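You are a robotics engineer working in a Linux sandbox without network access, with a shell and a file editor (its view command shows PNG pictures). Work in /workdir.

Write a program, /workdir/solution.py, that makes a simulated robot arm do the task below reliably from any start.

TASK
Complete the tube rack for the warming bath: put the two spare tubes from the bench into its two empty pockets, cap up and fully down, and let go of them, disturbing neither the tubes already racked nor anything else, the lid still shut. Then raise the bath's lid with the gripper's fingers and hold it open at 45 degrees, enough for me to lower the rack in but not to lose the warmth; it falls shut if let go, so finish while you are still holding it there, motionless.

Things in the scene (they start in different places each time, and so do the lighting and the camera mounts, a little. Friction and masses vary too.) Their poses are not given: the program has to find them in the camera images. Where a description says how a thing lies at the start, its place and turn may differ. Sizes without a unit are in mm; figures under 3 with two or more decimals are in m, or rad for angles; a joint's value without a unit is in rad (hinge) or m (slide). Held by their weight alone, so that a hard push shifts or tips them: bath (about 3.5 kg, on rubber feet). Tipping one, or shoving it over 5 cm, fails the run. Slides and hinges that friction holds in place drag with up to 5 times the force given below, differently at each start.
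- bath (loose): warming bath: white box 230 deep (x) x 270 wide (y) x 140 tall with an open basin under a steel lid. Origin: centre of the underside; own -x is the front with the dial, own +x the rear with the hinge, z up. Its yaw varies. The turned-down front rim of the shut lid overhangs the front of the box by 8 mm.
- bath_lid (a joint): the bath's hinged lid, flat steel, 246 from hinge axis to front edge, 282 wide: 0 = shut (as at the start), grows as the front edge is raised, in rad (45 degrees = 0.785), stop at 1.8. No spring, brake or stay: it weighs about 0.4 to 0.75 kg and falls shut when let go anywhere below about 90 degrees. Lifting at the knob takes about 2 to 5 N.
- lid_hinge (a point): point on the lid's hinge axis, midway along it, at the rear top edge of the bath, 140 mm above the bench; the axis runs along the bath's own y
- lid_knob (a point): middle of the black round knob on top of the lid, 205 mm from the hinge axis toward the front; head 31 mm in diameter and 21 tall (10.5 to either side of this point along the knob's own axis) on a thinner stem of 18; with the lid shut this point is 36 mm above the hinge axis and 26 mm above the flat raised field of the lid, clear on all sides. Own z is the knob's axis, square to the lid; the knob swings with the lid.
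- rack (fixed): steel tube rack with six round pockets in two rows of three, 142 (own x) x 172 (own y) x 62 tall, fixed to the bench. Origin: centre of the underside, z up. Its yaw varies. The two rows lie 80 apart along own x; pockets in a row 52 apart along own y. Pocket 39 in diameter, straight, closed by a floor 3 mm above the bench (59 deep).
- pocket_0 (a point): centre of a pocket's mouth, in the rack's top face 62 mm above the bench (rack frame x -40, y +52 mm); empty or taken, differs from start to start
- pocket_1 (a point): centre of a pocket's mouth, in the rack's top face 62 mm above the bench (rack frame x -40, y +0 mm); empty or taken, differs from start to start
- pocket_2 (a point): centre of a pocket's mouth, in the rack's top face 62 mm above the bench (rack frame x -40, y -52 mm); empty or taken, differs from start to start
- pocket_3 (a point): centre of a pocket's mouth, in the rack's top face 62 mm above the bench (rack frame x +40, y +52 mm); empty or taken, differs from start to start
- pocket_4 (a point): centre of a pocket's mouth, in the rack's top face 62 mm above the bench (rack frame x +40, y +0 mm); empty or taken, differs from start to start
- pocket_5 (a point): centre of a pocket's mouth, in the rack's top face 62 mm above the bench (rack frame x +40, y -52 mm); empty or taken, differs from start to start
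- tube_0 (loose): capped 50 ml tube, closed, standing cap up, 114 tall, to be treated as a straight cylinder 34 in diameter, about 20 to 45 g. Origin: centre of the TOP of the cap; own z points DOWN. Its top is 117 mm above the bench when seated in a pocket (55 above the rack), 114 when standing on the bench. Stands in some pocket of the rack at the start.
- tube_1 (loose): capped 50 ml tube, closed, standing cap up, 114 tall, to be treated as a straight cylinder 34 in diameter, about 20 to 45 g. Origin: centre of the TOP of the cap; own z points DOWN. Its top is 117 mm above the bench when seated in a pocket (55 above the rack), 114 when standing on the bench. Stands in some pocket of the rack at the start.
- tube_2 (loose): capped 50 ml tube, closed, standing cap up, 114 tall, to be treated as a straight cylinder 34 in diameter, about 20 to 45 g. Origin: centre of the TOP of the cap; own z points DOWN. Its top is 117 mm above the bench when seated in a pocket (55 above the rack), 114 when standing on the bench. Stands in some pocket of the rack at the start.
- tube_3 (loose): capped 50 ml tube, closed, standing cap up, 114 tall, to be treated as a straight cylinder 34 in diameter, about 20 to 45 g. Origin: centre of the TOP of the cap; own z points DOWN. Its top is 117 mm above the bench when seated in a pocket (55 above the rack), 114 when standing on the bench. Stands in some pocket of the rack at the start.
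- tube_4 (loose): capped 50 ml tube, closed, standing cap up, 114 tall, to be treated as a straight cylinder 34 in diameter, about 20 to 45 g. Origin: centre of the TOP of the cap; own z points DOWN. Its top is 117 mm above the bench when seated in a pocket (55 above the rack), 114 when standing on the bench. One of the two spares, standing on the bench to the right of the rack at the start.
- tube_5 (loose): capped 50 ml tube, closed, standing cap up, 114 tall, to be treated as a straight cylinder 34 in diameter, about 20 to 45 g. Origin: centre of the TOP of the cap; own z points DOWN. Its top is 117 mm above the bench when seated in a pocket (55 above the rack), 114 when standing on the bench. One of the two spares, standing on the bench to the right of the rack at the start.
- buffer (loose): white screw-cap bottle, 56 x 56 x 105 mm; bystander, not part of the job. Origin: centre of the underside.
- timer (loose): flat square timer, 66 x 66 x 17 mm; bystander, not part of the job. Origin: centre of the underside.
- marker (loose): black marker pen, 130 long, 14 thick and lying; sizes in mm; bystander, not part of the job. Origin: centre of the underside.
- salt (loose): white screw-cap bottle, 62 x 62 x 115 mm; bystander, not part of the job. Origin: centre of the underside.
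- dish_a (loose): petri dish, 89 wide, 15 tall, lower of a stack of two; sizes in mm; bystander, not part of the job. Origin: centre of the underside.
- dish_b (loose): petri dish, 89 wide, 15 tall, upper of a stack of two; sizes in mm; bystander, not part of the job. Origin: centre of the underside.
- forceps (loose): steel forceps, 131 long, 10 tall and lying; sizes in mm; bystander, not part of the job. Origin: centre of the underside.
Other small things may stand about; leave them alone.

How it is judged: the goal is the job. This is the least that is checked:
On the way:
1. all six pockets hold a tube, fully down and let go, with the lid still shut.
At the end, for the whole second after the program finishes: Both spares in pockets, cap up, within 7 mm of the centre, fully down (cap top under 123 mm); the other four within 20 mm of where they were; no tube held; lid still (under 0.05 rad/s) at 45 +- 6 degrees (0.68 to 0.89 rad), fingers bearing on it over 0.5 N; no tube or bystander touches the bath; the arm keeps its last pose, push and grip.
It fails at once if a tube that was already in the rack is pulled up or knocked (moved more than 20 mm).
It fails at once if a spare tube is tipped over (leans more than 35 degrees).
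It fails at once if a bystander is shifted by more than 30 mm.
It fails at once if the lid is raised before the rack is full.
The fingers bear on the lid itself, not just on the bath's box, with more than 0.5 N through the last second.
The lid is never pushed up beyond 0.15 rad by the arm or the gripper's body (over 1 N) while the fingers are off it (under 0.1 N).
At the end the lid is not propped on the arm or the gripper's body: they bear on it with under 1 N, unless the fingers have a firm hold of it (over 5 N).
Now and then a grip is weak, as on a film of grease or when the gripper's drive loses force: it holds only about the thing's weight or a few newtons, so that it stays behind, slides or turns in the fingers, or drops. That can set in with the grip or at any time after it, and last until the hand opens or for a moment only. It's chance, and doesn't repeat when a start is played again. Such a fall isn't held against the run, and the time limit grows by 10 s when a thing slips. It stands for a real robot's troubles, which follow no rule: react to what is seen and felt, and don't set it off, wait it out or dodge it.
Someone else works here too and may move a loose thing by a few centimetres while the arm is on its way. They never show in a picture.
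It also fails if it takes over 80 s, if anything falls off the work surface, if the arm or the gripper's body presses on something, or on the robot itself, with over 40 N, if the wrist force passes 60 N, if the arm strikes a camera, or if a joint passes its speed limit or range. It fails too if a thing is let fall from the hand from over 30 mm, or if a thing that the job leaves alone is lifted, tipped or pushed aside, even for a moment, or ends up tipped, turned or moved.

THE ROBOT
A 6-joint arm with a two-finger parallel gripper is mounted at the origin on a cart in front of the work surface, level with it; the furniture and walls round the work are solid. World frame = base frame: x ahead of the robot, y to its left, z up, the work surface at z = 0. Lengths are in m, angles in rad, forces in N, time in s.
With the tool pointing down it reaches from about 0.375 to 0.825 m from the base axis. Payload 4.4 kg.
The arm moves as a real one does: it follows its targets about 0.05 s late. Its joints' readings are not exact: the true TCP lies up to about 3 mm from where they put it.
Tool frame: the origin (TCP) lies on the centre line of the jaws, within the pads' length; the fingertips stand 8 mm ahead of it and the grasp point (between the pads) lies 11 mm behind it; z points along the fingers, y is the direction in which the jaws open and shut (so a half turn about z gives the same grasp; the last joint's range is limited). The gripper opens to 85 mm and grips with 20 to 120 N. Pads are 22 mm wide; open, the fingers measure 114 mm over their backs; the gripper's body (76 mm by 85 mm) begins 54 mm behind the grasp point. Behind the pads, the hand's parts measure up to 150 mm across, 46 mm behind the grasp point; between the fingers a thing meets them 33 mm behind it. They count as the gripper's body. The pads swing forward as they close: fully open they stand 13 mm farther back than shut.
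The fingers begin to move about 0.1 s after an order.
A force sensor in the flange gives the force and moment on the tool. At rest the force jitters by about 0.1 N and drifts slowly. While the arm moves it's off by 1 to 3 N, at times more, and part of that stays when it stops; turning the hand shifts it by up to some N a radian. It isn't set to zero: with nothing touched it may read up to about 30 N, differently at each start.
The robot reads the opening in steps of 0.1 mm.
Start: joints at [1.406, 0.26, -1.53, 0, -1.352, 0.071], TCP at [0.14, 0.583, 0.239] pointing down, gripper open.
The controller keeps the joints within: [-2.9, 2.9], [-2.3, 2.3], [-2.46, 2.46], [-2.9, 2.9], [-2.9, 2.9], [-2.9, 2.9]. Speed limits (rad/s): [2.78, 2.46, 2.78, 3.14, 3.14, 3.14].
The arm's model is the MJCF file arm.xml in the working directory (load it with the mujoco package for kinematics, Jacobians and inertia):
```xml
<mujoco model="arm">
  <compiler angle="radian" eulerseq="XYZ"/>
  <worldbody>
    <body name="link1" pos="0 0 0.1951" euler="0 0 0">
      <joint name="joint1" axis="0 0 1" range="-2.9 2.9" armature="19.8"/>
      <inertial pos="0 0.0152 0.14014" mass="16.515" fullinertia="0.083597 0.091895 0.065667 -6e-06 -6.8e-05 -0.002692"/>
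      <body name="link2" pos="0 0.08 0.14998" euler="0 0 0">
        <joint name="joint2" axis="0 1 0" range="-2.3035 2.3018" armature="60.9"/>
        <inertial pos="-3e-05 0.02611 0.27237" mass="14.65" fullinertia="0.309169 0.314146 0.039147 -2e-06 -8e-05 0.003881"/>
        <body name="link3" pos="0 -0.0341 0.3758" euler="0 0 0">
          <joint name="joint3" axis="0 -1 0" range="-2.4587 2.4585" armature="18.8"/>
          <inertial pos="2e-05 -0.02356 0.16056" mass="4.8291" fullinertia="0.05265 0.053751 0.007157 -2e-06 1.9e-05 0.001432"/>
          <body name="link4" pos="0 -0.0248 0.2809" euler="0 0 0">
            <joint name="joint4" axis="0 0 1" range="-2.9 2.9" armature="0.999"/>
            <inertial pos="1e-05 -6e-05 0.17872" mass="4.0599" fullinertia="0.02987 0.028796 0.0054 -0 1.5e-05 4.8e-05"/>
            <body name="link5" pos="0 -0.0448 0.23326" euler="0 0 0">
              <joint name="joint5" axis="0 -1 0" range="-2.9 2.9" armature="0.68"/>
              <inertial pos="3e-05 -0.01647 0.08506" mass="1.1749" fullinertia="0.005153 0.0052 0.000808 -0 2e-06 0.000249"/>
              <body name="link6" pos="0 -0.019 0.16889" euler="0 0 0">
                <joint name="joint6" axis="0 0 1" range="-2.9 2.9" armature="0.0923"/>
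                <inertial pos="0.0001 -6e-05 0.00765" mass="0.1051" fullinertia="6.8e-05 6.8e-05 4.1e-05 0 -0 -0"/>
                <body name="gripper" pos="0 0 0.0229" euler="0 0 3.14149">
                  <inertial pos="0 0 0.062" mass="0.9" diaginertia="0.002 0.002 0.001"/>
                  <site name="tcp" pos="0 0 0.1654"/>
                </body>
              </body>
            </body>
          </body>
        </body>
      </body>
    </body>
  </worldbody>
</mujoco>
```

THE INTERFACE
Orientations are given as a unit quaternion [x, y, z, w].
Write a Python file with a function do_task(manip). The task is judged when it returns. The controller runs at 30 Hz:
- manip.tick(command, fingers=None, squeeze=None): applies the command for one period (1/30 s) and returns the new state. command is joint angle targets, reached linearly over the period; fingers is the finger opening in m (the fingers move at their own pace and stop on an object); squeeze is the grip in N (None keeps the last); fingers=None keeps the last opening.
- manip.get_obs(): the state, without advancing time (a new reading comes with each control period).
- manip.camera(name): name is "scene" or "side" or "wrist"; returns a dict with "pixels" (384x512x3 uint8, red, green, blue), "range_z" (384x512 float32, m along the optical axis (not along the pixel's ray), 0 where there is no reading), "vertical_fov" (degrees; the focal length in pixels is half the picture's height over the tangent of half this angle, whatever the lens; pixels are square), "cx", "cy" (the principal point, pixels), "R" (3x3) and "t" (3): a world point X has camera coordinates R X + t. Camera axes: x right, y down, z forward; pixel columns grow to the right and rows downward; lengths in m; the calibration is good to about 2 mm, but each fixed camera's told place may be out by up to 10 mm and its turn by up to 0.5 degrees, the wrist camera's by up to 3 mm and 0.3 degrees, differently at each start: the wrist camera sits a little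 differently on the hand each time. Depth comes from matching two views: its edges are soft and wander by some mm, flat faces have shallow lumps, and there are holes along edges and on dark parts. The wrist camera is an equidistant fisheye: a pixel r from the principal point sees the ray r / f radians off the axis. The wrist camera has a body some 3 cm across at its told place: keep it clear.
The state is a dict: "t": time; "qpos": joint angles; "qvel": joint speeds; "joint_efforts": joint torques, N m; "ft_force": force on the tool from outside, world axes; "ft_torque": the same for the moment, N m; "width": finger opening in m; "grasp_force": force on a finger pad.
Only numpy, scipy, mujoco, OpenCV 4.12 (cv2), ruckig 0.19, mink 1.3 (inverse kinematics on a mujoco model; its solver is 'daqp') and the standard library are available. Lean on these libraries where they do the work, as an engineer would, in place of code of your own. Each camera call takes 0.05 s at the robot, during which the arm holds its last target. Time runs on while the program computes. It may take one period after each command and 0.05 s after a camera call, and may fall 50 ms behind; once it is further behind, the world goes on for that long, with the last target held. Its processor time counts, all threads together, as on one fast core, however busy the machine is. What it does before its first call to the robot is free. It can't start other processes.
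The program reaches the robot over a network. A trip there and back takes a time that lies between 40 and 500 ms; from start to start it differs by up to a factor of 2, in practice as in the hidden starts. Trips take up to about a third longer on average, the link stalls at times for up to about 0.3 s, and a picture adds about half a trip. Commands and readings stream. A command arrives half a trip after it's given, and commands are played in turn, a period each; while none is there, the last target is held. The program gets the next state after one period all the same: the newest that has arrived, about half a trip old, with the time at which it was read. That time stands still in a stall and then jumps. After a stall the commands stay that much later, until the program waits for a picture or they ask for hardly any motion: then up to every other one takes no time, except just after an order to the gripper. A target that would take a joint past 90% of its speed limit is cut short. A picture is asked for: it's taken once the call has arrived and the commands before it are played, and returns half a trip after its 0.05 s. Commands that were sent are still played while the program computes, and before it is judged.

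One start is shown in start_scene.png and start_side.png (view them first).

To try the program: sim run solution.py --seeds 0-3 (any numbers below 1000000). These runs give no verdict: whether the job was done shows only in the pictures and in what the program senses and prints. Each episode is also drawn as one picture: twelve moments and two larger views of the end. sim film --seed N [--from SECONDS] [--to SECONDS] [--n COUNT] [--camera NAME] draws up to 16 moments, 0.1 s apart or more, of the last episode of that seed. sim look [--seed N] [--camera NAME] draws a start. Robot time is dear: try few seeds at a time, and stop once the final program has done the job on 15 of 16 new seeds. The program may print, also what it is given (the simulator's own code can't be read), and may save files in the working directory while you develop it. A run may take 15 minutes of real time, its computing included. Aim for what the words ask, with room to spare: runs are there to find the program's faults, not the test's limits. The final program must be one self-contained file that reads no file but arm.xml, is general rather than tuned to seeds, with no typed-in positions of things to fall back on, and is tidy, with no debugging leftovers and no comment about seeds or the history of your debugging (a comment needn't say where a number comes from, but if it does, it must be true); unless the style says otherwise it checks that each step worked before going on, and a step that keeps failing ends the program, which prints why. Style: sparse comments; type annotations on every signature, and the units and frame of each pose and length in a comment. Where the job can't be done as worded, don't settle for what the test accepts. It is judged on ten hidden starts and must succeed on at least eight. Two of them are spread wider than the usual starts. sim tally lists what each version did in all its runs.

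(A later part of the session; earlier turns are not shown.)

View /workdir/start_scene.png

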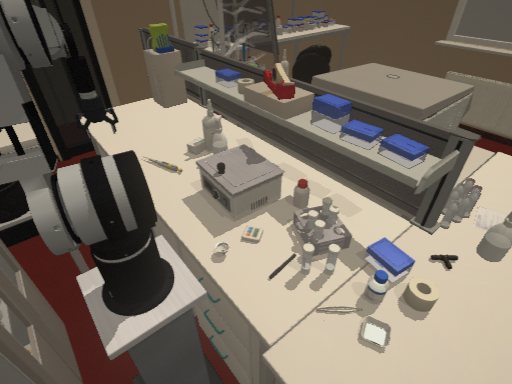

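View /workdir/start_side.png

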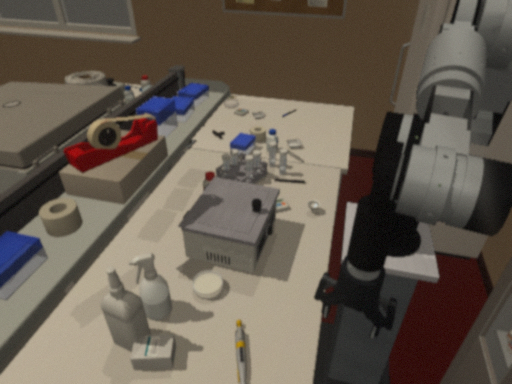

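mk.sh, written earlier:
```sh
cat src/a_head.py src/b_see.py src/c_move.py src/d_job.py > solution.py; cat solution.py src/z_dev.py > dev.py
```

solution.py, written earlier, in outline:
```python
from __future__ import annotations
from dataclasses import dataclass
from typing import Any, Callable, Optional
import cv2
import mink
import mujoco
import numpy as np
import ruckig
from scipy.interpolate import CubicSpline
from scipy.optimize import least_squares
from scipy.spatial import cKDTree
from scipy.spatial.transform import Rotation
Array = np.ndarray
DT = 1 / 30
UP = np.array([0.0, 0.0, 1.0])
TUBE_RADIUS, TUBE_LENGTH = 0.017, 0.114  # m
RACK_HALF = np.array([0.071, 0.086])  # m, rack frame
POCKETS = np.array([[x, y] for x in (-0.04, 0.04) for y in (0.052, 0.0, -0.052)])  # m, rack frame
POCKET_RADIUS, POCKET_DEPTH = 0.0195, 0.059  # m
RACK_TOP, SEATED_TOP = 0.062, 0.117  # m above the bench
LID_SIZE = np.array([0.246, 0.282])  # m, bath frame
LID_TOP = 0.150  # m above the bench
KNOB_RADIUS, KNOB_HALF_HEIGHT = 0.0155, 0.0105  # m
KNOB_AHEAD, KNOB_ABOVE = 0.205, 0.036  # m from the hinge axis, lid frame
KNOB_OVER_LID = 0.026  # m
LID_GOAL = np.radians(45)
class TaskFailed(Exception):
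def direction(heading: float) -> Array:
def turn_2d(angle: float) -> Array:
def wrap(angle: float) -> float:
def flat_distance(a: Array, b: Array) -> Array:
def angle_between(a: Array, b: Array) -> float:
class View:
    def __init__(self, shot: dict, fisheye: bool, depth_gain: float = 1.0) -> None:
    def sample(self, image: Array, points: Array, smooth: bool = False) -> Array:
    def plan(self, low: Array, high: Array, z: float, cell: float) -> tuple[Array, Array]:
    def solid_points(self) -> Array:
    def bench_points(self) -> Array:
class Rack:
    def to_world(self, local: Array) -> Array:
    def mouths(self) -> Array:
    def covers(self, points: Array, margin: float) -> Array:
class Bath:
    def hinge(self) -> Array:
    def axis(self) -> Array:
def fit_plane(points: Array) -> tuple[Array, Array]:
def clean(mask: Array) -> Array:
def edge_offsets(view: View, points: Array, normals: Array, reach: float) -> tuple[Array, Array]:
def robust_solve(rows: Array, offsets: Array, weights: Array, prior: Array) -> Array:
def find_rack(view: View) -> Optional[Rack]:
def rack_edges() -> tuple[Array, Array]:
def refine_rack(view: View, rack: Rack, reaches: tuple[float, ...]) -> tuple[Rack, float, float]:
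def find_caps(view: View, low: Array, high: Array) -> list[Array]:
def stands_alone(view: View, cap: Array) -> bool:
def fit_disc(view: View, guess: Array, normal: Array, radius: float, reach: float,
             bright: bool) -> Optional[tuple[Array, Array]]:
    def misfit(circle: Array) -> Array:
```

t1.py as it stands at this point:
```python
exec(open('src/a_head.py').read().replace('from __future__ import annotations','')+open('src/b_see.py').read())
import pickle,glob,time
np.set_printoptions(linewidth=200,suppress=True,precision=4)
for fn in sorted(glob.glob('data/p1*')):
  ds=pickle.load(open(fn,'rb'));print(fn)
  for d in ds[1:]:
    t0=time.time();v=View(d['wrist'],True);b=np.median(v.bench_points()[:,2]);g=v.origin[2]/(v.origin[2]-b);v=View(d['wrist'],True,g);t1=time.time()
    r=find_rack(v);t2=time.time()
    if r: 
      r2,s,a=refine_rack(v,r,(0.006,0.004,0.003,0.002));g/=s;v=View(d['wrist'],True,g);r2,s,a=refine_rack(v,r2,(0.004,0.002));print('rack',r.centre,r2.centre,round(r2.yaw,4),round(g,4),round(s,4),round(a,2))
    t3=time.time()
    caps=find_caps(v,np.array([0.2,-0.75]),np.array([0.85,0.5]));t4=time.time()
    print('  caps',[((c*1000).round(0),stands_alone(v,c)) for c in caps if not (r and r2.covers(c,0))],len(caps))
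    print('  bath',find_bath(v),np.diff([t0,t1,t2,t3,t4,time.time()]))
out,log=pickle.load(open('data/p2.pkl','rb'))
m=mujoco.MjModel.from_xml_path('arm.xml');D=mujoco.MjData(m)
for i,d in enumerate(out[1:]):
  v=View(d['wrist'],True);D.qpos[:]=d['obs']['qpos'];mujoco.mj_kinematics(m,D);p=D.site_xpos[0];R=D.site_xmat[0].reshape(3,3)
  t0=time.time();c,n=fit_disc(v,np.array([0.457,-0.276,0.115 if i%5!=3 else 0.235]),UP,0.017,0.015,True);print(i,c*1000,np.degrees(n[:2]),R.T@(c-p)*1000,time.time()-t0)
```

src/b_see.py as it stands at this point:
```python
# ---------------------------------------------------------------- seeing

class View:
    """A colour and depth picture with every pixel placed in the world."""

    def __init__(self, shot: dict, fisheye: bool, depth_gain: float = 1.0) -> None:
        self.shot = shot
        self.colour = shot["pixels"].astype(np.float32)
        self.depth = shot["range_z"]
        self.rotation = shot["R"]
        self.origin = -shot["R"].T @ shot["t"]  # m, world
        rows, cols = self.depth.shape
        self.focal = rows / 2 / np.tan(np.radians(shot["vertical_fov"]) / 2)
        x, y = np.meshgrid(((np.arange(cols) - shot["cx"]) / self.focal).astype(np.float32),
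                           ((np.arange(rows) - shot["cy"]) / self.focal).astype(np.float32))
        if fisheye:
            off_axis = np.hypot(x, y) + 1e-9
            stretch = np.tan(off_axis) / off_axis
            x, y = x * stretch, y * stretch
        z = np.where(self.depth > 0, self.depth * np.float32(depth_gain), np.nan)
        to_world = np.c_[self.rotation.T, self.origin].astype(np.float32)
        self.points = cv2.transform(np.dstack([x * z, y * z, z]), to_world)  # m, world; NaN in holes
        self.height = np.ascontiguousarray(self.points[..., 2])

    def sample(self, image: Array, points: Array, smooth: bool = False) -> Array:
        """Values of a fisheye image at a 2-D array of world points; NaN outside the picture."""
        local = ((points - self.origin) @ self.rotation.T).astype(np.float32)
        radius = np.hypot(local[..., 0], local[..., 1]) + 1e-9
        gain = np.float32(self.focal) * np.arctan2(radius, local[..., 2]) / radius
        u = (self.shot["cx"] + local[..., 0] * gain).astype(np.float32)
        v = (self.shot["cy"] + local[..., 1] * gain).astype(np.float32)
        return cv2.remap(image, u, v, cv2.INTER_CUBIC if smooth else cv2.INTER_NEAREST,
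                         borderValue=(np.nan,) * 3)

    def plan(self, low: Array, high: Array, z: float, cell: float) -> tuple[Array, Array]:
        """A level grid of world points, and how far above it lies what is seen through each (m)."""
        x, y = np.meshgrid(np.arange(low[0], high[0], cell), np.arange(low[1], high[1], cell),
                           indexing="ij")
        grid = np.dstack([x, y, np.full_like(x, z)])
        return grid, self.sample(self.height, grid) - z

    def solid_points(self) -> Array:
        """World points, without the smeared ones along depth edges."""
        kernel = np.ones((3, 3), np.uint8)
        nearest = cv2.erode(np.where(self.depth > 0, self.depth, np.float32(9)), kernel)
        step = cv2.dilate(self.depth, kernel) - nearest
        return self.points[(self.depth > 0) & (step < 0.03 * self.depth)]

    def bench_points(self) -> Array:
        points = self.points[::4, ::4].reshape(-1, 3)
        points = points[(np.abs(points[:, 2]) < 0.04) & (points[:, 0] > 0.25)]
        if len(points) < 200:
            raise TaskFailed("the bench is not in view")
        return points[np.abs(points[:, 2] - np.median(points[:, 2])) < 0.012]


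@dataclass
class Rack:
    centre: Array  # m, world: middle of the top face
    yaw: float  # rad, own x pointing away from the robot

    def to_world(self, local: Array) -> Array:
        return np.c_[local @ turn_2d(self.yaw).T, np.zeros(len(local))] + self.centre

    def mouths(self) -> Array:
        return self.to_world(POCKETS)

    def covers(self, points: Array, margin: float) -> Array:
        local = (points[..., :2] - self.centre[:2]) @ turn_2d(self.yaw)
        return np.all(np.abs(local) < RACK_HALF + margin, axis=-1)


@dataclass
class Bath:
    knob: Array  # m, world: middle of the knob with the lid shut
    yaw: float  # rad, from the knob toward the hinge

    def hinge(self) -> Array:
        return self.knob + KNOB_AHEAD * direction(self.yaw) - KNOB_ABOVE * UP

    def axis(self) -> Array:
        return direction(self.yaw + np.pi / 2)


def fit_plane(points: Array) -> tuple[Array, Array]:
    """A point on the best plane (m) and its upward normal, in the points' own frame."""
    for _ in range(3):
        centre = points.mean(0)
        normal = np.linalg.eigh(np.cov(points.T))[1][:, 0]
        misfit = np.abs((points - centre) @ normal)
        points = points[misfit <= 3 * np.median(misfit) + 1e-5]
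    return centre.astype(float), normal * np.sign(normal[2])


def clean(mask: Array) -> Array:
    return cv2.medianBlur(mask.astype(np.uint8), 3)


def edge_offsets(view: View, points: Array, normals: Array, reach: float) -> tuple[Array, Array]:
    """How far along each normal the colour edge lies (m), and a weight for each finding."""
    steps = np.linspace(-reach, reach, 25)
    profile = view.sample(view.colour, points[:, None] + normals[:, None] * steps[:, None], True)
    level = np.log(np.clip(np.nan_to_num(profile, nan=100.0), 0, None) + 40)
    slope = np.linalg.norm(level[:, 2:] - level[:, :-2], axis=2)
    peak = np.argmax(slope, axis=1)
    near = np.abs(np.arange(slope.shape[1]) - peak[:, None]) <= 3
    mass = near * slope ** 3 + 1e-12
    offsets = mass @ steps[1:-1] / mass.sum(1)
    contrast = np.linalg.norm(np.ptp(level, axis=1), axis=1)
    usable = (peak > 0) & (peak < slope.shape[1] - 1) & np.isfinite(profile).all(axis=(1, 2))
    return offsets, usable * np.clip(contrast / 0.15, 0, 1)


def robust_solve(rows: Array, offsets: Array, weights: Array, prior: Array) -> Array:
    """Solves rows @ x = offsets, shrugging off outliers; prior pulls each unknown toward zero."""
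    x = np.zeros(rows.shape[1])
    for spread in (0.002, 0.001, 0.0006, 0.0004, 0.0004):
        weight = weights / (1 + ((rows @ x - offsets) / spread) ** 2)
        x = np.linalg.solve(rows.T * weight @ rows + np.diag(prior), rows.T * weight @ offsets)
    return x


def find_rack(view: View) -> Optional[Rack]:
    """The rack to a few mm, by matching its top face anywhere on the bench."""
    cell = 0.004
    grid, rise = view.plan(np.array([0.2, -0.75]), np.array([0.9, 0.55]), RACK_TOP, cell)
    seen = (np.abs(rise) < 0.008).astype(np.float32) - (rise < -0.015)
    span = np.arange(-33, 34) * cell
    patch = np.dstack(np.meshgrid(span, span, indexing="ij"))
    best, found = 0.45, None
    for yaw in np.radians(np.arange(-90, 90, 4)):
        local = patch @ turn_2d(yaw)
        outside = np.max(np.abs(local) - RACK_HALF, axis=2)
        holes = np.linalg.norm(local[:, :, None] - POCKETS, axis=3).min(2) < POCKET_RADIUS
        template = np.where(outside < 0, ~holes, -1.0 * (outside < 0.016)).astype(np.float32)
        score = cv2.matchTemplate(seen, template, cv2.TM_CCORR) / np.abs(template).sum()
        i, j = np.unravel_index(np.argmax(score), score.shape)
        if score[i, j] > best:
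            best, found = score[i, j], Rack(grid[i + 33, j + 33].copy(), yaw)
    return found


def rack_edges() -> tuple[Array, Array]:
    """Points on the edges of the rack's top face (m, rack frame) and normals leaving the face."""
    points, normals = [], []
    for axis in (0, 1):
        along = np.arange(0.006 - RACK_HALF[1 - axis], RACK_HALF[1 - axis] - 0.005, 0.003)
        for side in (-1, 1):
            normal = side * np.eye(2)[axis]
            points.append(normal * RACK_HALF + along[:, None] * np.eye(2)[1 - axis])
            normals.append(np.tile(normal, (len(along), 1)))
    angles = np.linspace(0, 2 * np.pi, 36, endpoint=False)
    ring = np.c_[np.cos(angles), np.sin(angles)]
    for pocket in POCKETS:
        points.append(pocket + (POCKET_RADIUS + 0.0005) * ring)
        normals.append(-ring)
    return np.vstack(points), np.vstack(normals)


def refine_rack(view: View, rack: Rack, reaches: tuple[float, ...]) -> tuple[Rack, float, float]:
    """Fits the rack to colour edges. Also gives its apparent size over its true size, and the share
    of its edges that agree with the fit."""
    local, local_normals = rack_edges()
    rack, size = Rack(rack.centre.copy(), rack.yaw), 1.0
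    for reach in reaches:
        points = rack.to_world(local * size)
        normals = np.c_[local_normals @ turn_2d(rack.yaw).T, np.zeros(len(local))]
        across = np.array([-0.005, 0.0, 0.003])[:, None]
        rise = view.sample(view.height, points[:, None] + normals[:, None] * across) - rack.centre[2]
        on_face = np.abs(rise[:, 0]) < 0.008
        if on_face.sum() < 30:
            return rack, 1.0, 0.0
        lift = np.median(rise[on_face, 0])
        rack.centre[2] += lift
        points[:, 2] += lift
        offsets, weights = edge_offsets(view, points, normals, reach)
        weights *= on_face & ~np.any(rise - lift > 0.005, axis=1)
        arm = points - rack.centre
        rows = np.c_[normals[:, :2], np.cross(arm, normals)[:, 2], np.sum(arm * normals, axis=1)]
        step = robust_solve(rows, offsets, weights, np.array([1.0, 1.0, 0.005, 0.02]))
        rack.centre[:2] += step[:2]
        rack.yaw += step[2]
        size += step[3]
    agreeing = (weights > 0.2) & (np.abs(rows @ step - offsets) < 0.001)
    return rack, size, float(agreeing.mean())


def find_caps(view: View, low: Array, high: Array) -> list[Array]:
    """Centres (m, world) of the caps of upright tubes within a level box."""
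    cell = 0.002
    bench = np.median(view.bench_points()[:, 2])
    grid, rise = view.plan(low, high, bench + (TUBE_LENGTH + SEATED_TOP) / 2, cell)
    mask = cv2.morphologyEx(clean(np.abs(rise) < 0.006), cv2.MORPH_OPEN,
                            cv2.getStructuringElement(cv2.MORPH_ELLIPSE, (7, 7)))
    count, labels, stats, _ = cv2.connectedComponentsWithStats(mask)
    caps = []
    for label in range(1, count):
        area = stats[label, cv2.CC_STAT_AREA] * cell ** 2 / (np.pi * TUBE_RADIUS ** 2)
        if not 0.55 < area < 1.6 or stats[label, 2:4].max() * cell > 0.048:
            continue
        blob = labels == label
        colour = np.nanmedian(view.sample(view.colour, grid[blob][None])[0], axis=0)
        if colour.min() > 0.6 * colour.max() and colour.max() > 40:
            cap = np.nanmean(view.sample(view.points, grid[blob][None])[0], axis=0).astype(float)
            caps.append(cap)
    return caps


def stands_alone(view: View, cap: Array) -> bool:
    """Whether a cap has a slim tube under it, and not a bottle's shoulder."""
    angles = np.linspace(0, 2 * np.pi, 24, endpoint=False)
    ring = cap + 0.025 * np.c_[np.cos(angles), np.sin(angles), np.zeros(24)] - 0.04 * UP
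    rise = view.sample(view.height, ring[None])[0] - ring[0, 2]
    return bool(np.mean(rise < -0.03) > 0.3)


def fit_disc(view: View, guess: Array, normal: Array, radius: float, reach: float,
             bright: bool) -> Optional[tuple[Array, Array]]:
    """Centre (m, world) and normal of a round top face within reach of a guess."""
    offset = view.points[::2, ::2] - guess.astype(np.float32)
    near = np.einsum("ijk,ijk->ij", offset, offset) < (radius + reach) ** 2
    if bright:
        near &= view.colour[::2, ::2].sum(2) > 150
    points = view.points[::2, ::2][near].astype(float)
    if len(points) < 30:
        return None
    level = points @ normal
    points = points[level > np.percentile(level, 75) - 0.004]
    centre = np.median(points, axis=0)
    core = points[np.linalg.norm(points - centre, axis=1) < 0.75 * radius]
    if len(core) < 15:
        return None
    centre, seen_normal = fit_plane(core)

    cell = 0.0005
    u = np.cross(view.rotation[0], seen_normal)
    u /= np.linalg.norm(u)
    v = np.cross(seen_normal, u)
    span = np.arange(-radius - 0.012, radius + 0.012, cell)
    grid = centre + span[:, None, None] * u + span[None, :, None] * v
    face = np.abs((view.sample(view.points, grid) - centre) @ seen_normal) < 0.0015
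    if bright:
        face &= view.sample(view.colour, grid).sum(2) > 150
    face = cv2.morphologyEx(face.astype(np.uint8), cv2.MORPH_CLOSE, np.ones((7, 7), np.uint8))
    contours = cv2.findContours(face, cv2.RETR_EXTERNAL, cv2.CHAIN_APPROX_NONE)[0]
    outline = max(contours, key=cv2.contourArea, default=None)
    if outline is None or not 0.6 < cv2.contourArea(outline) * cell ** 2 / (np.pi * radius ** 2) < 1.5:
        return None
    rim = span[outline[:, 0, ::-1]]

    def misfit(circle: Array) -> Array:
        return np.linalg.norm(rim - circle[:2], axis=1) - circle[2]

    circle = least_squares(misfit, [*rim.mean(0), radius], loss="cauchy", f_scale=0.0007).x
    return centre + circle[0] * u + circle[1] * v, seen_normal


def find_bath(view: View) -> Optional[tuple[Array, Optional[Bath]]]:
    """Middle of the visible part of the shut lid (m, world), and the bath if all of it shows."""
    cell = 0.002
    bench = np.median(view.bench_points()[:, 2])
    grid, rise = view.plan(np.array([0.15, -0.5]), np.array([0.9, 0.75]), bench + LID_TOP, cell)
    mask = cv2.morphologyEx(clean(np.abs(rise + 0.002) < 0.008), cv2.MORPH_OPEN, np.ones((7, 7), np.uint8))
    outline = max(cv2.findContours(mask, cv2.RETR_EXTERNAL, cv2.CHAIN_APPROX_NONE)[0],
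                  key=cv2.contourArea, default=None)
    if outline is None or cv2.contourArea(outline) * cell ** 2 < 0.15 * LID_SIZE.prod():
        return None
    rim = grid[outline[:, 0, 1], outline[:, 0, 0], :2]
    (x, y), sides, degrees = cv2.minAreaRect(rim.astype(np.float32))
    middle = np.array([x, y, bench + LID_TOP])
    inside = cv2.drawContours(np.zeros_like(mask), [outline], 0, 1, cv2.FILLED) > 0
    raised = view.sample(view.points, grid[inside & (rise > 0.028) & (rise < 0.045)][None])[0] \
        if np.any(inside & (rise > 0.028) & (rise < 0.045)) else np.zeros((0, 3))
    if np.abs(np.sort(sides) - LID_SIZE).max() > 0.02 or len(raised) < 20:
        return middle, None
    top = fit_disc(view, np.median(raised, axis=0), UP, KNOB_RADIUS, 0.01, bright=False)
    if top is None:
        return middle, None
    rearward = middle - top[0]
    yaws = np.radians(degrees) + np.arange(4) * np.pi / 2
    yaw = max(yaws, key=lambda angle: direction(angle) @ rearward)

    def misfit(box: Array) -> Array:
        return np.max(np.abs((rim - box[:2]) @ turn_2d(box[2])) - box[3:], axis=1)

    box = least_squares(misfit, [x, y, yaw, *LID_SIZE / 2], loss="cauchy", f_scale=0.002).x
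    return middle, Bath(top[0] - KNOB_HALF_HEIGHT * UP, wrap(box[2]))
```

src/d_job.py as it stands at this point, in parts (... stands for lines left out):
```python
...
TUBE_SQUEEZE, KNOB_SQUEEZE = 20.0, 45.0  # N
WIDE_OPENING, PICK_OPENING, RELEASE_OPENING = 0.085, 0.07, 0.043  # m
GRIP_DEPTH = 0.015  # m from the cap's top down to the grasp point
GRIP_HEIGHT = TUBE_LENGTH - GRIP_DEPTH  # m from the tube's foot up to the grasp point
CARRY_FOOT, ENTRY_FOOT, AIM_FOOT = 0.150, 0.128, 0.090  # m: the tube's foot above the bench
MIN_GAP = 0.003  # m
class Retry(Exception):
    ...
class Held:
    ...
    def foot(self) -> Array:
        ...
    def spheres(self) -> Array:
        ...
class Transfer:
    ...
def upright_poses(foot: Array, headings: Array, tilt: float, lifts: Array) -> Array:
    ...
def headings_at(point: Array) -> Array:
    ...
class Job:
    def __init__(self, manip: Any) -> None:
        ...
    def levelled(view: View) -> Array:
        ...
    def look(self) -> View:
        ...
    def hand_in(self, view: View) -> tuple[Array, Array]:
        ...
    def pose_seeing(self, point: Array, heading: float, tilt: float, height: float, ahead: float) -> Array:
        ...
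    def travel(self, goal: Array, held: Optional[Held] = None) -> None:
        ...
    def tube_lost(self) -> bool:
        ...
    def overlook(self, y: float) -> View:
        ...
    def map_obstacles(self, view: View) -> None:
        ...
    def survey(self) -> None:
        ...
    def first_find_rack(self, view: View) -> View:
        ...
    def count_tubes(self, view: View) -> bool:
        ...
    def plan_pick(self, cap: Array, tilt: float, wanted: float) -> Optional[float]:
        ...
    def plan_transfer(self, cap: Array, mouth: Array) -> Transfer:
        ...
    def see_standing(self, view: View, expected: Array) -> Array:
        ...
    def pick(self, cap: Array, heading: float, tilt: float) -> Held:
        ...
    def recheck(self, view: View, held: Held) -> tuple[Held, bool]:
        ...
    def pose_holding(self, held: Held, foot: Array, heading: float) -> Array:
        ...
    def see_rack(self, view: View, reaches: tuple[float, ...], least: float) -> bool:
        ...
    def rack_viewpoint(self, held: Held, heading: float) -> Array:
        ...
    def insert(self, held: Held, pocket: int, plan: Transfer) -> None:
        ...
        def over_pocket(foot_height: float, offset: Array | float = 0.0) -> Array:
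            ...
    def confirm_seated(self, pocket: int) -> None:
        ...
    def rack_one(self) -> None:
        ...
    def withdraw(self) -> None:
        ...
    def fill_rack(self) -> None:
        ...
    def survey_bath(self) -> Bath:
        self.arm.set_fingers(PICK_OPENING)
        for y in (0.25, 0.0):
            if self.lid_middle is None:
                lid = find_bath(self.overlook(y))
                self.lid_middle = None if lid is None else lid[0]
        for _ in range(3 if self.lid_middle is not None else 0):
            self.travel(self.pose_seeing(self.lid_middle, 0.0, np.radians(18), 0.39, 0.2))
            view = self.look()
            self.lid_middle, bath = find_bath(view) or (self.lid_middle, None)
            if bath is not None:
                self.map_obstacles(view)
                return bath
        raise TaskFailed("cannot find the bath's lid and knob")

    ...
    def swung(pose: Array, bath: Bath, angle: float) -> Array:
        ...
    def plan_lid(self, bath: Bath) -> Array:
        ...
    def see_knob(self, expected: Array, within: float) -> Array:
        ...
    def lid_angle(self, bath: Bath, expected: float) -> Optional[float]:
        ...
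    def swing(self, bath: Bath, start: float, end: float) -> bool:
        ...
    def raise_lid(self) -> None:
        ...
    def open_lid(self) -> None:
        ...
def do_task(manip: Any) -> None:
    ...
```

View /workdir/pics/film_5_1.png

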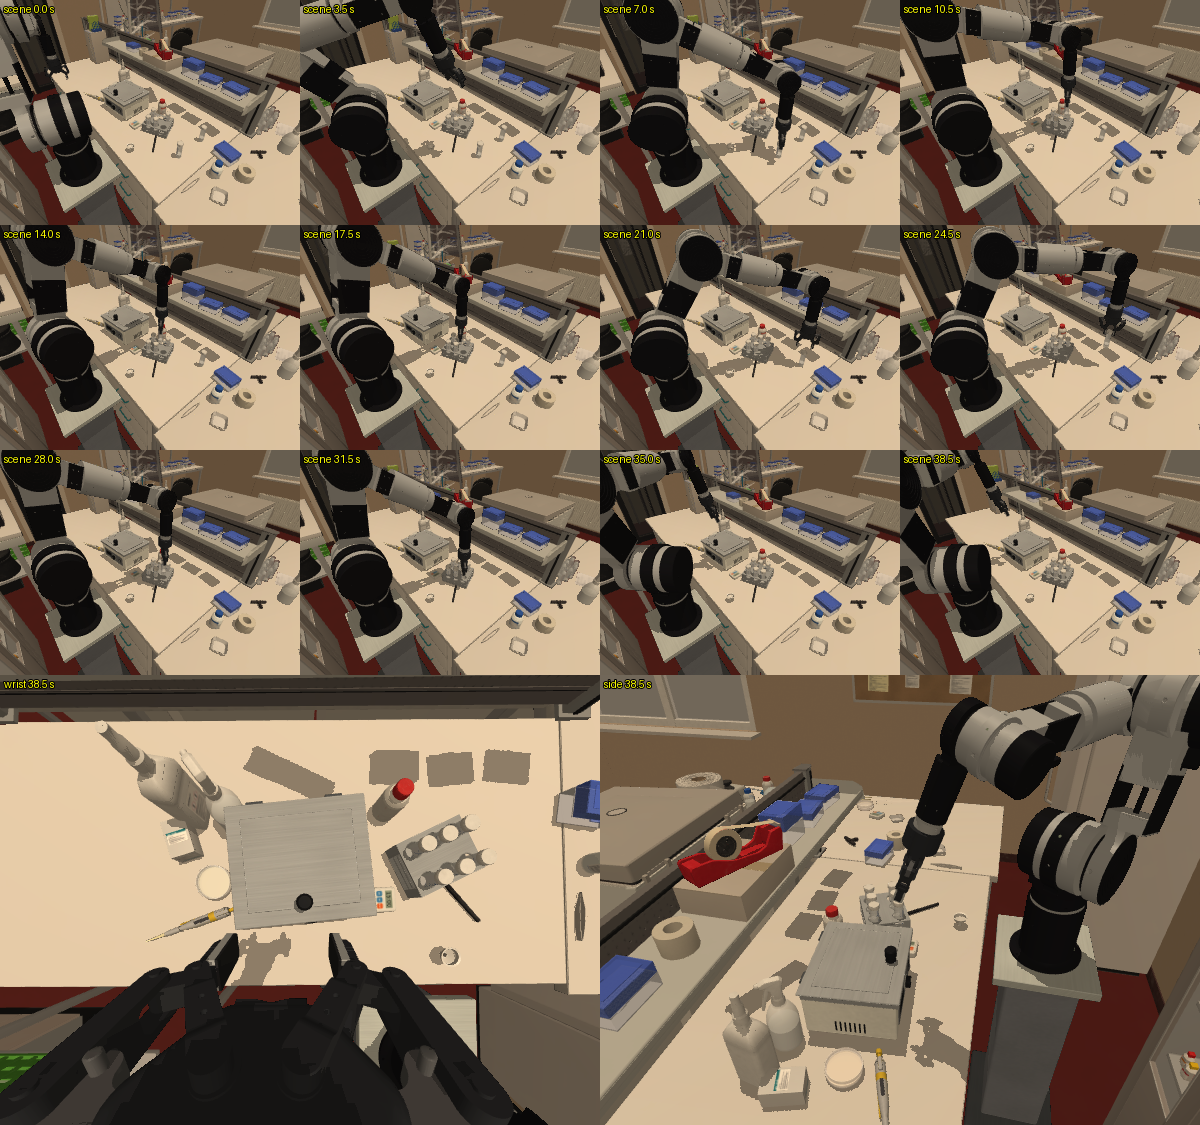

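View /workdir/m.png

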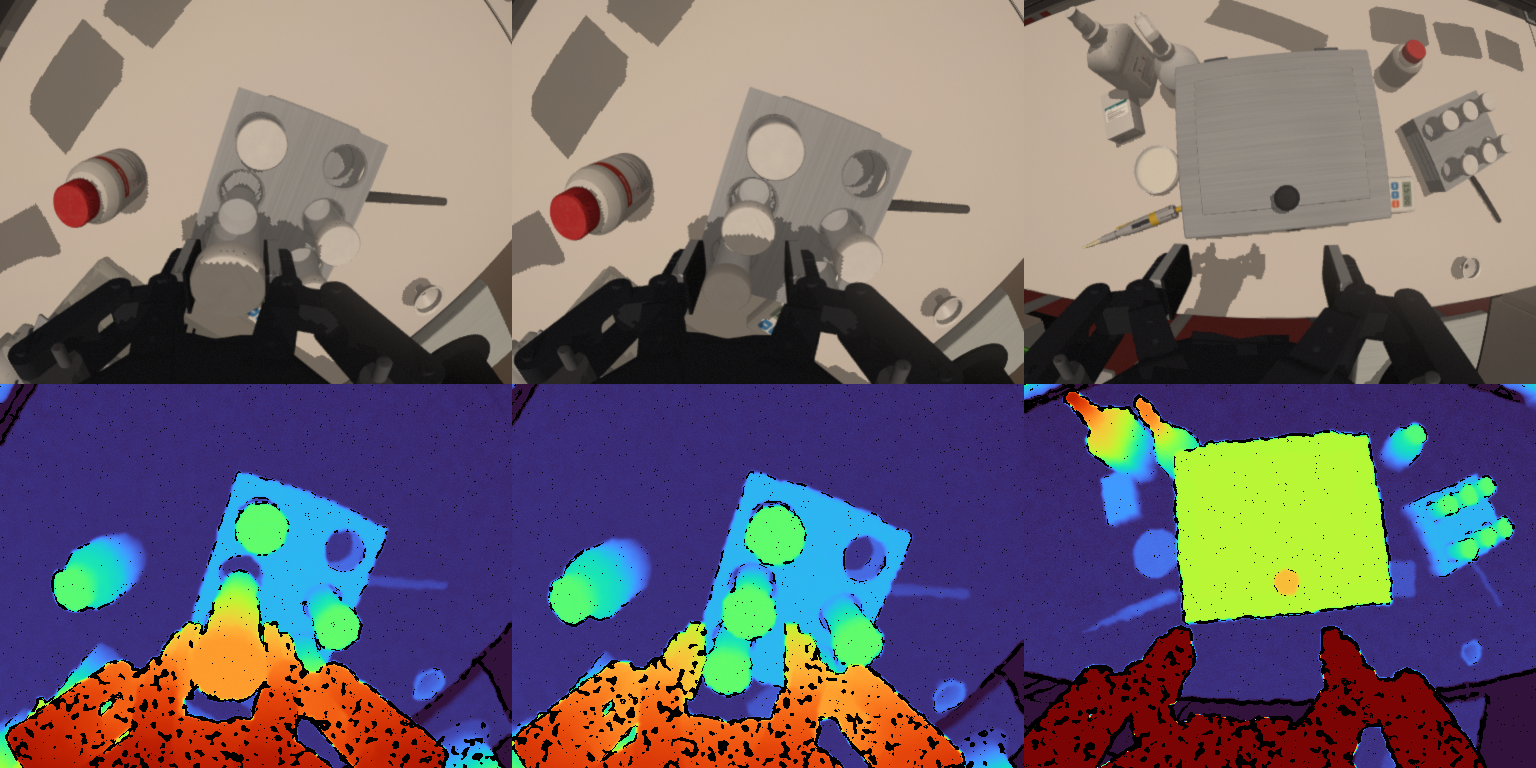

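```bash
cd /workdir; python - <<'E'
s=open('src/b_see.py').read()
i=s.index('def find_bath')
s=s[:i]+'''def largest_outline(mask: Array) -> Optional[Array]:
    return max(cv2.findContours(mask, cv2.RETR_EXTERNAL, cv2.CHAIN_APPROX_NONE)[0],
               key=cv2.contourArea, default=None)


def find_bath(view: View) -> Optional[tuple[Array, Optional[Bath]]]:
    """Middle of the visible part of the shut lid (m, world), and the bath if enough of it shows."""
    cell = 0.002
    bench = np.median(view.bench_points()[:, 2])
    grid, rise = view.plan(np.array([0.15, -0.5]), np.array([0.9, 0.75]), bench + LID_TOP, cell)
    outline = largest_outline(clean(np.abs(rise + 0.002) < 0.008))
    if outline is None:
        return None
    lid = cv2.drawContours(np.zeros(rise.shape, np.uint8), [outline], 0, 1, cv2.FILLED)
    lid = cv2.morphologyEx(lid, cv2.MORPH_OPEN, cv2.getStructuringElement(cv2.MORPH_ELLIPSE, (25, 25)))
    if lid.sum() * cell ** 2 < 0.15 * LID_SIZE.prod():
        return None
    middle = grid[lid > 0].mean(0)
    raised = grid[(cv2.dilate(lid, np.ones((9, 9), np.uint8)) > 0) & (rise > 0.028) & (rise < 0.045)]
    raised = raised[flat_distance(raised, middle) < 0.15]
    if len(raised) < 20:
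        return middle, None
    guess = np.median(view.sample(view.points, raised[None])[0], axis=0)
    top = fit_disc(view, guess, UP, KNOB_RADIUS, 0.01, bright=False)
    if top is None:
        return middle, None
    outline = largest_outline(lid)
    rim = grid[outline[:, 0, 1], outline[:, 0, 0], :2]

    def misfit(box: Array) -> Array:
        return np.max(np.abs((rim - box[:2]) @ turn_2d(box[2])) - box[3:], axis=1)

    rearward = middle - top[0]
    box = [*middle[:2], np.arctan2(rearward[1], rearward[0]), *LID_SIZE / 2]
    for spread in (0.01, 0.002):
        box = least_squares(misfit, box, loss="cauchy", f_scale=spread).x
    off_centre = (box[:2] - top[0][:2]) @ turn_2d(box[2]) - [KNOB_AHEAD - LID_SIZE[0] / 2, 0]
    if np.abs(2 * box[3:] - LID_SIZE).max() > 0.02 or np.abs(off_centre).max() > 0.015:
        return middle, None
    return middle, Bath(top[0] - KNOB_HALF_HEIGHT * UP, wrap(box[2]))


'''
s=s.replace('''    contours = cv2.findContours(face, cv2.RETR_EXTERNAL, cv2.CHAIN_APPROX_NONE)[0]
    outline = max(contours, key=cv2.contourArea, default=None)
''','''    outline = largest_outline(face)
''')
open('src/b_see.py','w').write(s)
E
sed -i 's/np.radians(18), 0.39, 0.2)/np.radians(15), 0.39, 0.26)/' src/d_job.py; sh mk.sh
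cat > trk.py <<'E'
import sys,pickle,glob
from solution import *
np.set_printoptions(linewidth=200,suppress=True,precision=4)
fn=sys.argv[1] if sys.argv[1].endswith('pkl') else sorted(glob.glob('data/r_*'))[int(sys.argv[1])]
log,pics,ev=pickle.load(open(fn,'rb'));K=Kinematics()
for i in range(int(sys.argv[2]),min(len(log),int(sys.argv[3])),int(sys.argv[4])):
  c,k,o,q=log[i];p=K.forward(o['qpos'])[0];d=K.forward(q)[0]
  print(i,round(o['t'],2),(d*1000).round(1),((p-d)*1000).round(1),o['ft_force'].round(1),round(o['width']*1000,1),round(o['grasp_force'],1))
E
python trk.py -1 300 520 3; python trk.py -1 615 660 2; python -c "
from solution import *
import pickle,glob
log,pics,ev=pickle.load(open(sorted(glob.glob('data/r_*'))[-1],'rb'))
for p in pics[-3:]: print(find_bath(View(p[2],True)))
for fn in glob.glob('data/p1*'): print(find_bath(View(pickle.load(open(fn,'rb'))[1]['wrist'],True)))
"
```

```text
300 11.51 [523.2  -3.3 247.9] [-0.9  1.4  0.6] [-6.4 -6.9 -5. ] 33.4 21.2
303 11.61 [527.9  -3.5 245.3] [-5.4  1.5  3.1] [-7.  -6.7 -4.6] 33.4 21.2
306 11.71 [537.6  -3.7 240.2] [-13.4   1.9   5.6] [-7.7 -7.3 -5.1] 33.4 21.2
309 11.81 [548.5  -4.1 234.3] [-15.9   2.9   7. ] [-7.5 -6.2 -4.8] 33.4 21.2
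312 11.91 [556.8  -4.3 229.9] [-11.    3.2   6. ] [-7.  -5.7 -3.6] 33.4 21.2
315 12.01 [559.9  -4.4 228.2] [-4.1  2.1  1.2] [-4.9 -7.5 -5.2] 33.4 21.2
318 12.11 [560.2  -4.4 228.1] [-0.9  1.  -2.9] [-6.3 -6.4 -5.7] 33.4 21.2
321 12.21 [560.2  -4.4 227.9] [-0.8  0.4 -3.2] [-6.8 -6.1 -4.8] 33.4 21.2
324 12.31 [560.2  -4.4 225.5] [-0.8  0.2 -0.8] [-6.7 -6.1 -4.7] 33.4 21.2
327 12.41 [560.2  -4.4 218.8] [0.8 0.3 5.8] [-7.3 -6.6 -4.2] 33.4 21.2
330 12.51 [560.2  -4.4 209.1] [ 4.1  0.4 14.8] [-7.1 -5.9 -2.9] 33.4 21.2
333 12.61 [560.2  -4.4 199.4] [ 4.9  0.4 18.4] [-6.7 -5.9 -3.9] 33.4 21.2
336 12.71 [560.2  -4.4 192.7] [ 2.8  0.3 13.5] [-7.2 -7.2 -3.5] 33.4 21.2
339 12.81 [560.2  -4.4 190.3] [0.7 0.2 5.2] [-6.8 -6.1 -5.5] 33.4 21.2
342 12.91 [560.2  -4.4 190.1] [-0.2  0.1 -0.1] [-6.1 -6.3 -5.3] 33.4 21.2
345 13.15 [560.2  -4.4 190.1] [-0.3  0.1 -1.3] [-6.7 -6.5 -4.7] 33.4 21.2
348 13.25 [560.2  -4.4 189.8] [-0.3  0.1 -0.9] [-6.5 -6.5 -4.6] 33.4 21.2
351 13.35 [560.2  -4.4 187.9] [-0.4  0.1  1. ] [-6.4 -6.3 -4.6] 33.4 21.2
354 13.45 [560.3  -4.5 183.7] [0.5 0.2 4.9] [-6.6 -6.8 -4.3] 33.4 21.2
357 13.55 [560.4  -4.6 178. ] [0.8 0.3 8.2] [-6.6 -6.  -4. ] 33.4 21.2
360 13.65 [560.6  -4.7 172.3] [0.7 0.4 8.7] [-6.  -6.4 -5. ] 33.4 21.2
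363 13.75 [560.6  -4.7 168.1] [0.3 0.5 6.2] [-6.  -6.5 -4.5] 33.4 21.2
366 13.85 [560.7  -4.7 166.2] [-0.2  0.1  2.2] [-6.4 -5.9 -5.9] 33.4 21.2
369 13.95 [560.7  -4.8 165.9] [-0.4 -0.2 -0.5] [-7.1 -6.1 -5.3] 33.4 21.2
372 14.05 [560.7  -4.8 165.9] [-0.3 -0.2 -0.9] [-6.7 -6.1 -4.8] 33.4 21.2
375 14.15 [560.7  -4.8 165.9] [-0.3 -0.2 -0.9] [-6.7 -6.2 -4.8] 33.4 21.2
378 14.25 [560.7  -4.8 165.7] [-0.3 -0.2 -0.7] [-6.8 -6.1 -4.7] 33.4 21.2
381 14.35 [560.7  -4.8 164.8] [-0.3 -0.2  0.2] [-6.7 -6.3 -4.7] 33.4 21.2
384 14.45 [560.7  -4.8 163.9] [ 0.3 -0.1  1.1] [-7.3 -5.8 -5. ] 33.4 21.2
387 14.55 [560.7  -4.8 162.9] [ 0.5 -0.1  1.7] [-6.9 -6.  -5. ] 33.4 21.2
390 14.65 [560.7  -4.8 161.9] [ 0.2 -0.1  1.9] [-6.7 -6.4 -4.8] 33.4 21.2
393 14.75 [560.7  -4.8 160.9] [ 0.2 -0.1  2.1] [-6.5 -6.4 -4.9] 33.4 21.2
396 14.85 [560.7  -4.8 159.9] [ 0.2 -0.1  2. ] [-6.8 -6.  -4.3] 33.4 21.2
399 14.95 [560.7  -4.8 158.9] [ 0.1 -0.1  1.4] [-7.1 -6.4 -4.9] 33.4 21.2
402 15.05 [560.7  -4.8 158.1] [-0.1 -0.2  0.8] [-7.  -6.2 -4.8] 33.4 21.2
405 15.15 [560.7  -4.8 157.9] [-0.1 -0.2 -0. ] [-6.9 -6.9 -4.8] 33.4 21.2
408 15.25 [560.7  -4.8 157.9] [-0.1 -0.2 -0.2] [-6.8 -6.5 -4.9] 33.4 21.2
411 15.35 [560.7  -4.8 157.9] [-0.1 -0.2 -0.2] [-6.7 -6.6 -4.5] 33.4 21.2
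414 15.45 [560.7  -4.8 157.9] [-0.1 -0.2 -0.3] [-6.7 -6.9 -4.7] 33.4 21.2
417 15.55 [560.7  -4.8 157.6] [-0.1 -0.2 -0. ] [-6.8 -6.7 -4.7] 33.4 21.2
420 15.65 [560.7  -4.8 155.2] [-0.1 -0.2  2.4] [-6.8 -6.7 -4.7] 33.4 21.2
423 15.75 [560.7  -4.8 149.5] [ 0.5 -0.1  6.8] [-7.  -5.8 -5. ] 33.4 21.2
426 15.85 [560.7  -4.8 142.6] [ 0.5 -0.1  8.6] [-7.1 -6.3 -4.2] 33.4 21.2
429 15.95 [560.7  -4.8 135.7] [ 0.1 -0.2  8.1] [-6.6 -6.8 -4.4] 33.4 21.2
432 16.05 [560.7  -4.8 128.8] [-0.3 -0.2  7.3] [-7.2 -6.6 -5.1] 33.4 21.2
435 16.15 [560.7  -4.8 121.8] [-0.3 -0.2  7.1] [-6.9 -6.4 -4.8] 33.4 21.2
438 16.25 [560.7  -4.8 115.1] [-0.1 -0.2  7.1] [-7.  -5.9 -5.2] 33.4 21.2
441 16.35 [560.7  -4.8 110.3] [ 0.1 -0.2  5.5] [-7.2 -6.8 -4.8] 33.4 21.2
444 16.45 [560.7  -4.8 108.9] [ 0.  -0.2  1.8] [-6.5 -6.1 -5.1] 33.4 21.2
447 16.55 [560.7  -4.8 108.9] [-0.3 -0.2 -0.4] [-7.1 -6.1 -5.1] 33.4 21.2
450 16.65 [560.7  -4.8 108.9] [-0.3 -0.2 -0.6] [-6.7 -6.2 -4.6] 33.4 21.2
453 16.75 [560.7  -4.8 108.9] [-0.3 -0.2 -0.6] [-7.  -6.1 -4.3] 33.4 21.2
456 16.85 [560.7  -4.8 108.9] [-0.3 -0.2 -0.6] [-7.  -6.2 -4.5] 33.4 21.2
459 16.95 [560.7  -4.8 108.6] [-0.3 -0.2 -0.3] [-7.1 -6.4 -4.5] 33.4 21.2
462 17.05 [560.7  -4.8 107.6] [-0.3 -0.2  0.8] [-6.8 -6.3 -4.5] 33.4 21.2
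465 17.15 [560.7  -4.8 106.4] [ 0.5 -0.1  1.9] [-6.5 -5.7 -4.7] 33.4 21.2
468 17.25 [560.7  -4.8 105.2] [ 1.1 -0.1  2.8] [-6.9 -6.  -4.7] 33.4 21.2
471 17.35 [560.7  -4.8 104.2] [ 0.7 -0.1  2.2] [-6.6 -6.4 -5.5] 33.4 21.2
474 17.45 [560.7  -4.8 103.9] [-0.1 -0.2  0.5] [-6.7 -6.1 -4.4] 33.4 21.2
477 17.55 [560.7  -4.8 103.9] [-0.4 -0.2 -0.5] [-6.6 -6.2 -4.9] 33.4 21.2
480 17.65 [560.7  -4.8 103.9] [-0.5 -0.2 -0.6] [-6.7 -6.4 -4.7] 33.4 21.2
483 17.75 [560.7  -4.8 103.9] [-0.5 -0.2 -0.6] [-6.4 -6.5 -4.5] 33.4 21.2
486 17.85 [560.7  -4.8 103.9] [-0.5 -0.2 -0.6] [-6.5 -6.2 -4.6] 33.4 21.2
489 17.95 [560.7  -4.8 103.9] [-0.5 -0.2 -0.6] [-6.7 -6.2 -4.4] 42.9 0.0
492 18.05 [560.7  -4.8 105. ] [-0.5 -0.2 -1.7] [-6.6 -6.3 -4.3] 43.0 0.0
495 18.15 [560.7  -4.8 111.1] [-0.5 -0.2 -7.8] [-6.6 -6.3 -4.6] 43.0 0.0
498 18.25 [560.7  -4.8 124.1] [ -1.   -0.3 -19.2] [-5.4 -6.3 -4.6] 43.0 0.0
501 18.35 [560.7  -4.8 140.3] [ -5.4  -0.5 -26.4] [-6.7 -5.9 -5.4] 43.0 0.0
504 18.45 [560.7  -4.8 154.6] [ -3.9  -0.6 -22.4] [-7.3 -5.9 -4.3] 43.0 0.0
507 18.55 [560.7  -4.8 162.7] [ -1.4  -0.2 -12.1] [-7.3 -6.4 -3.1] 43.0 0.0
510 18.65 [560.7  -4.8 164.8] [ 0.  -0.  -2.5] [-6.6 -6.3 -4.1] 43.0 0.0
513 18.75 [560.7  -4.8 164.9] [0.4 0.  0.8] [-6.4 -6.7 -4.3] 43.0 0.0
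516 19.0 [560.7  -4.8 164.9] [ 0.1 -0.   0.8] [-6.5 -6.7 -5. ] 43.0 0.0
519 19.1 [560.8  -5.5 164.9] [-0.   0.7  0.8] [-6.5 -6.5 -5. ] 43.0 0.0
615 22.6 [ 660.2 -279.6  100.7] [-0.3 -0.1 -1. ] [-0.9 -0.4 -4.4] 41.9 0.0
617 22.67 [ 660.2 -279.6  100.7] [-0.2 -0.2 -0.9] [-0.3 -0.2 -0.6] 33.4 22.0
619 22.73 [ 660.2 -279.6  100.7] [-0.3 -0.2 -0.9] [-0.9 -0.8  1.2] 33.4 22.2
621 22.8 [ 660.2 -279.6  100.7] [-0.3 -0.1 -0.9] [-1.  -0.5  1.2] 33.4 22.2
623 23.02 [ 660.2 -279.6  100.7] [-0.3 -0.1 -1. ] [-0.7 -0.3 -4.4] 33.9 1.3
625 23.08 [ 660.2 -279.6  101.1] [-0.3 -0.1 -1.4] [-0.7 -0.3 -4.4] 34.0 1.3
627 23.15 [ 660.2 -279.6  103.4] [-0.3 -0.1 -3.7] [-1.1 -0.4 -4.6] 34.0 1.2
629 23.22 [ 660.2 -279.6  109.1] [-0.  -0.2 -8.5] [-0.  -0.6 -5. ] 34.0 1.2
631 23.28 [ 660.2 -279.6  118.9] [  0.7  -0.5 -15.9] [-0.6 -0.3 -4.9] 33.2 24.9
633 23.35 [ 660.2 -279.6  132.9] [ -1.2   0.2 -25. ] [-1.9 -1.2 -5.6] 33.2 24.9
635 23.42 [ 660.2 -279.6  150.6] [ -3.9   1.2 -33.5] [-1.5  0.2 -6.4] 33.2 24.9
637 23.48 [ 660.2 -279.6  170.6] [ -4.2   1.2 -38.6] [-1.  -1.5 -6.9] 33.2 24.9
639 23.55 [ 660.2 -279.6  191. ] [ -3.6   1.  -40.2] [-1.2 -0.8 -5.4] 33.2 24.9
641 23.62 [ 660.2 -279.6  210. ] [ -3.1   0.9 -38.6] [-0.6 -1.5 -4.6] 33.2 24.9
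643 23.68 [ 660.2 -279.6  226. ] [ -2.8   0.8 -33.9] [-0.7  0.  -5. ] 33.2 24.9
645 23.75 [ 660.2 -279.6  237.9] [ -2.6   0.7 -26.8] [-1.  -1.4 -4.4] 33.2 24.9
647 23.82 [ 660.2 -279.6  245.6] [ -2.2   0.5 -18.6] [-0.4 -2.5 -4.1] 33.2 24.9
649 23.88 [ 660.2 -279.6  249.4] [ -1.8   0.4 -10.3] [-0.8  0.2 -4.6] 33.2 24.9
651 23.95 [ 660.2 -279.6  250.6] [-1.4  0.2 -3.6] [-0.8  0.5 -4. ] 33.2 24.9
653 24.02 [ 660.2 -279.6  250.7] [-0.8  0.  -0. ] [-0.9  0.  -5. ] 33.2 24.9
655 24.08 [ 660.2 -279.6  250.7] [-0.4 -0.1  1.3] [-1.  -0.9 -5.3] 33.2 24.9
657 24.3 [ 660.2 -279.6  250.7] [-0.2 -0.2  1.9] [-0.8 -0.9 -4.9] 33.2 24.9
659 24.37 [ 660.1 -279.1  250.9] [ 0.1 -0.8  2.1] [-0.9 -0.7 -5.3] 33.2 24.9
(array([0.49045578, 0.31700242, 0.150088  ]), None)
(array([0.4910627 , 0.31722593, 0.15011448]), None)
(array([0.49069672, 0.31741644, 0.15008232]), None)
(array([0.48644151, 0.31792436, 0.15097351]), None)
(array([0.48672126, 0.22149823, 0.15547226]), None)
```

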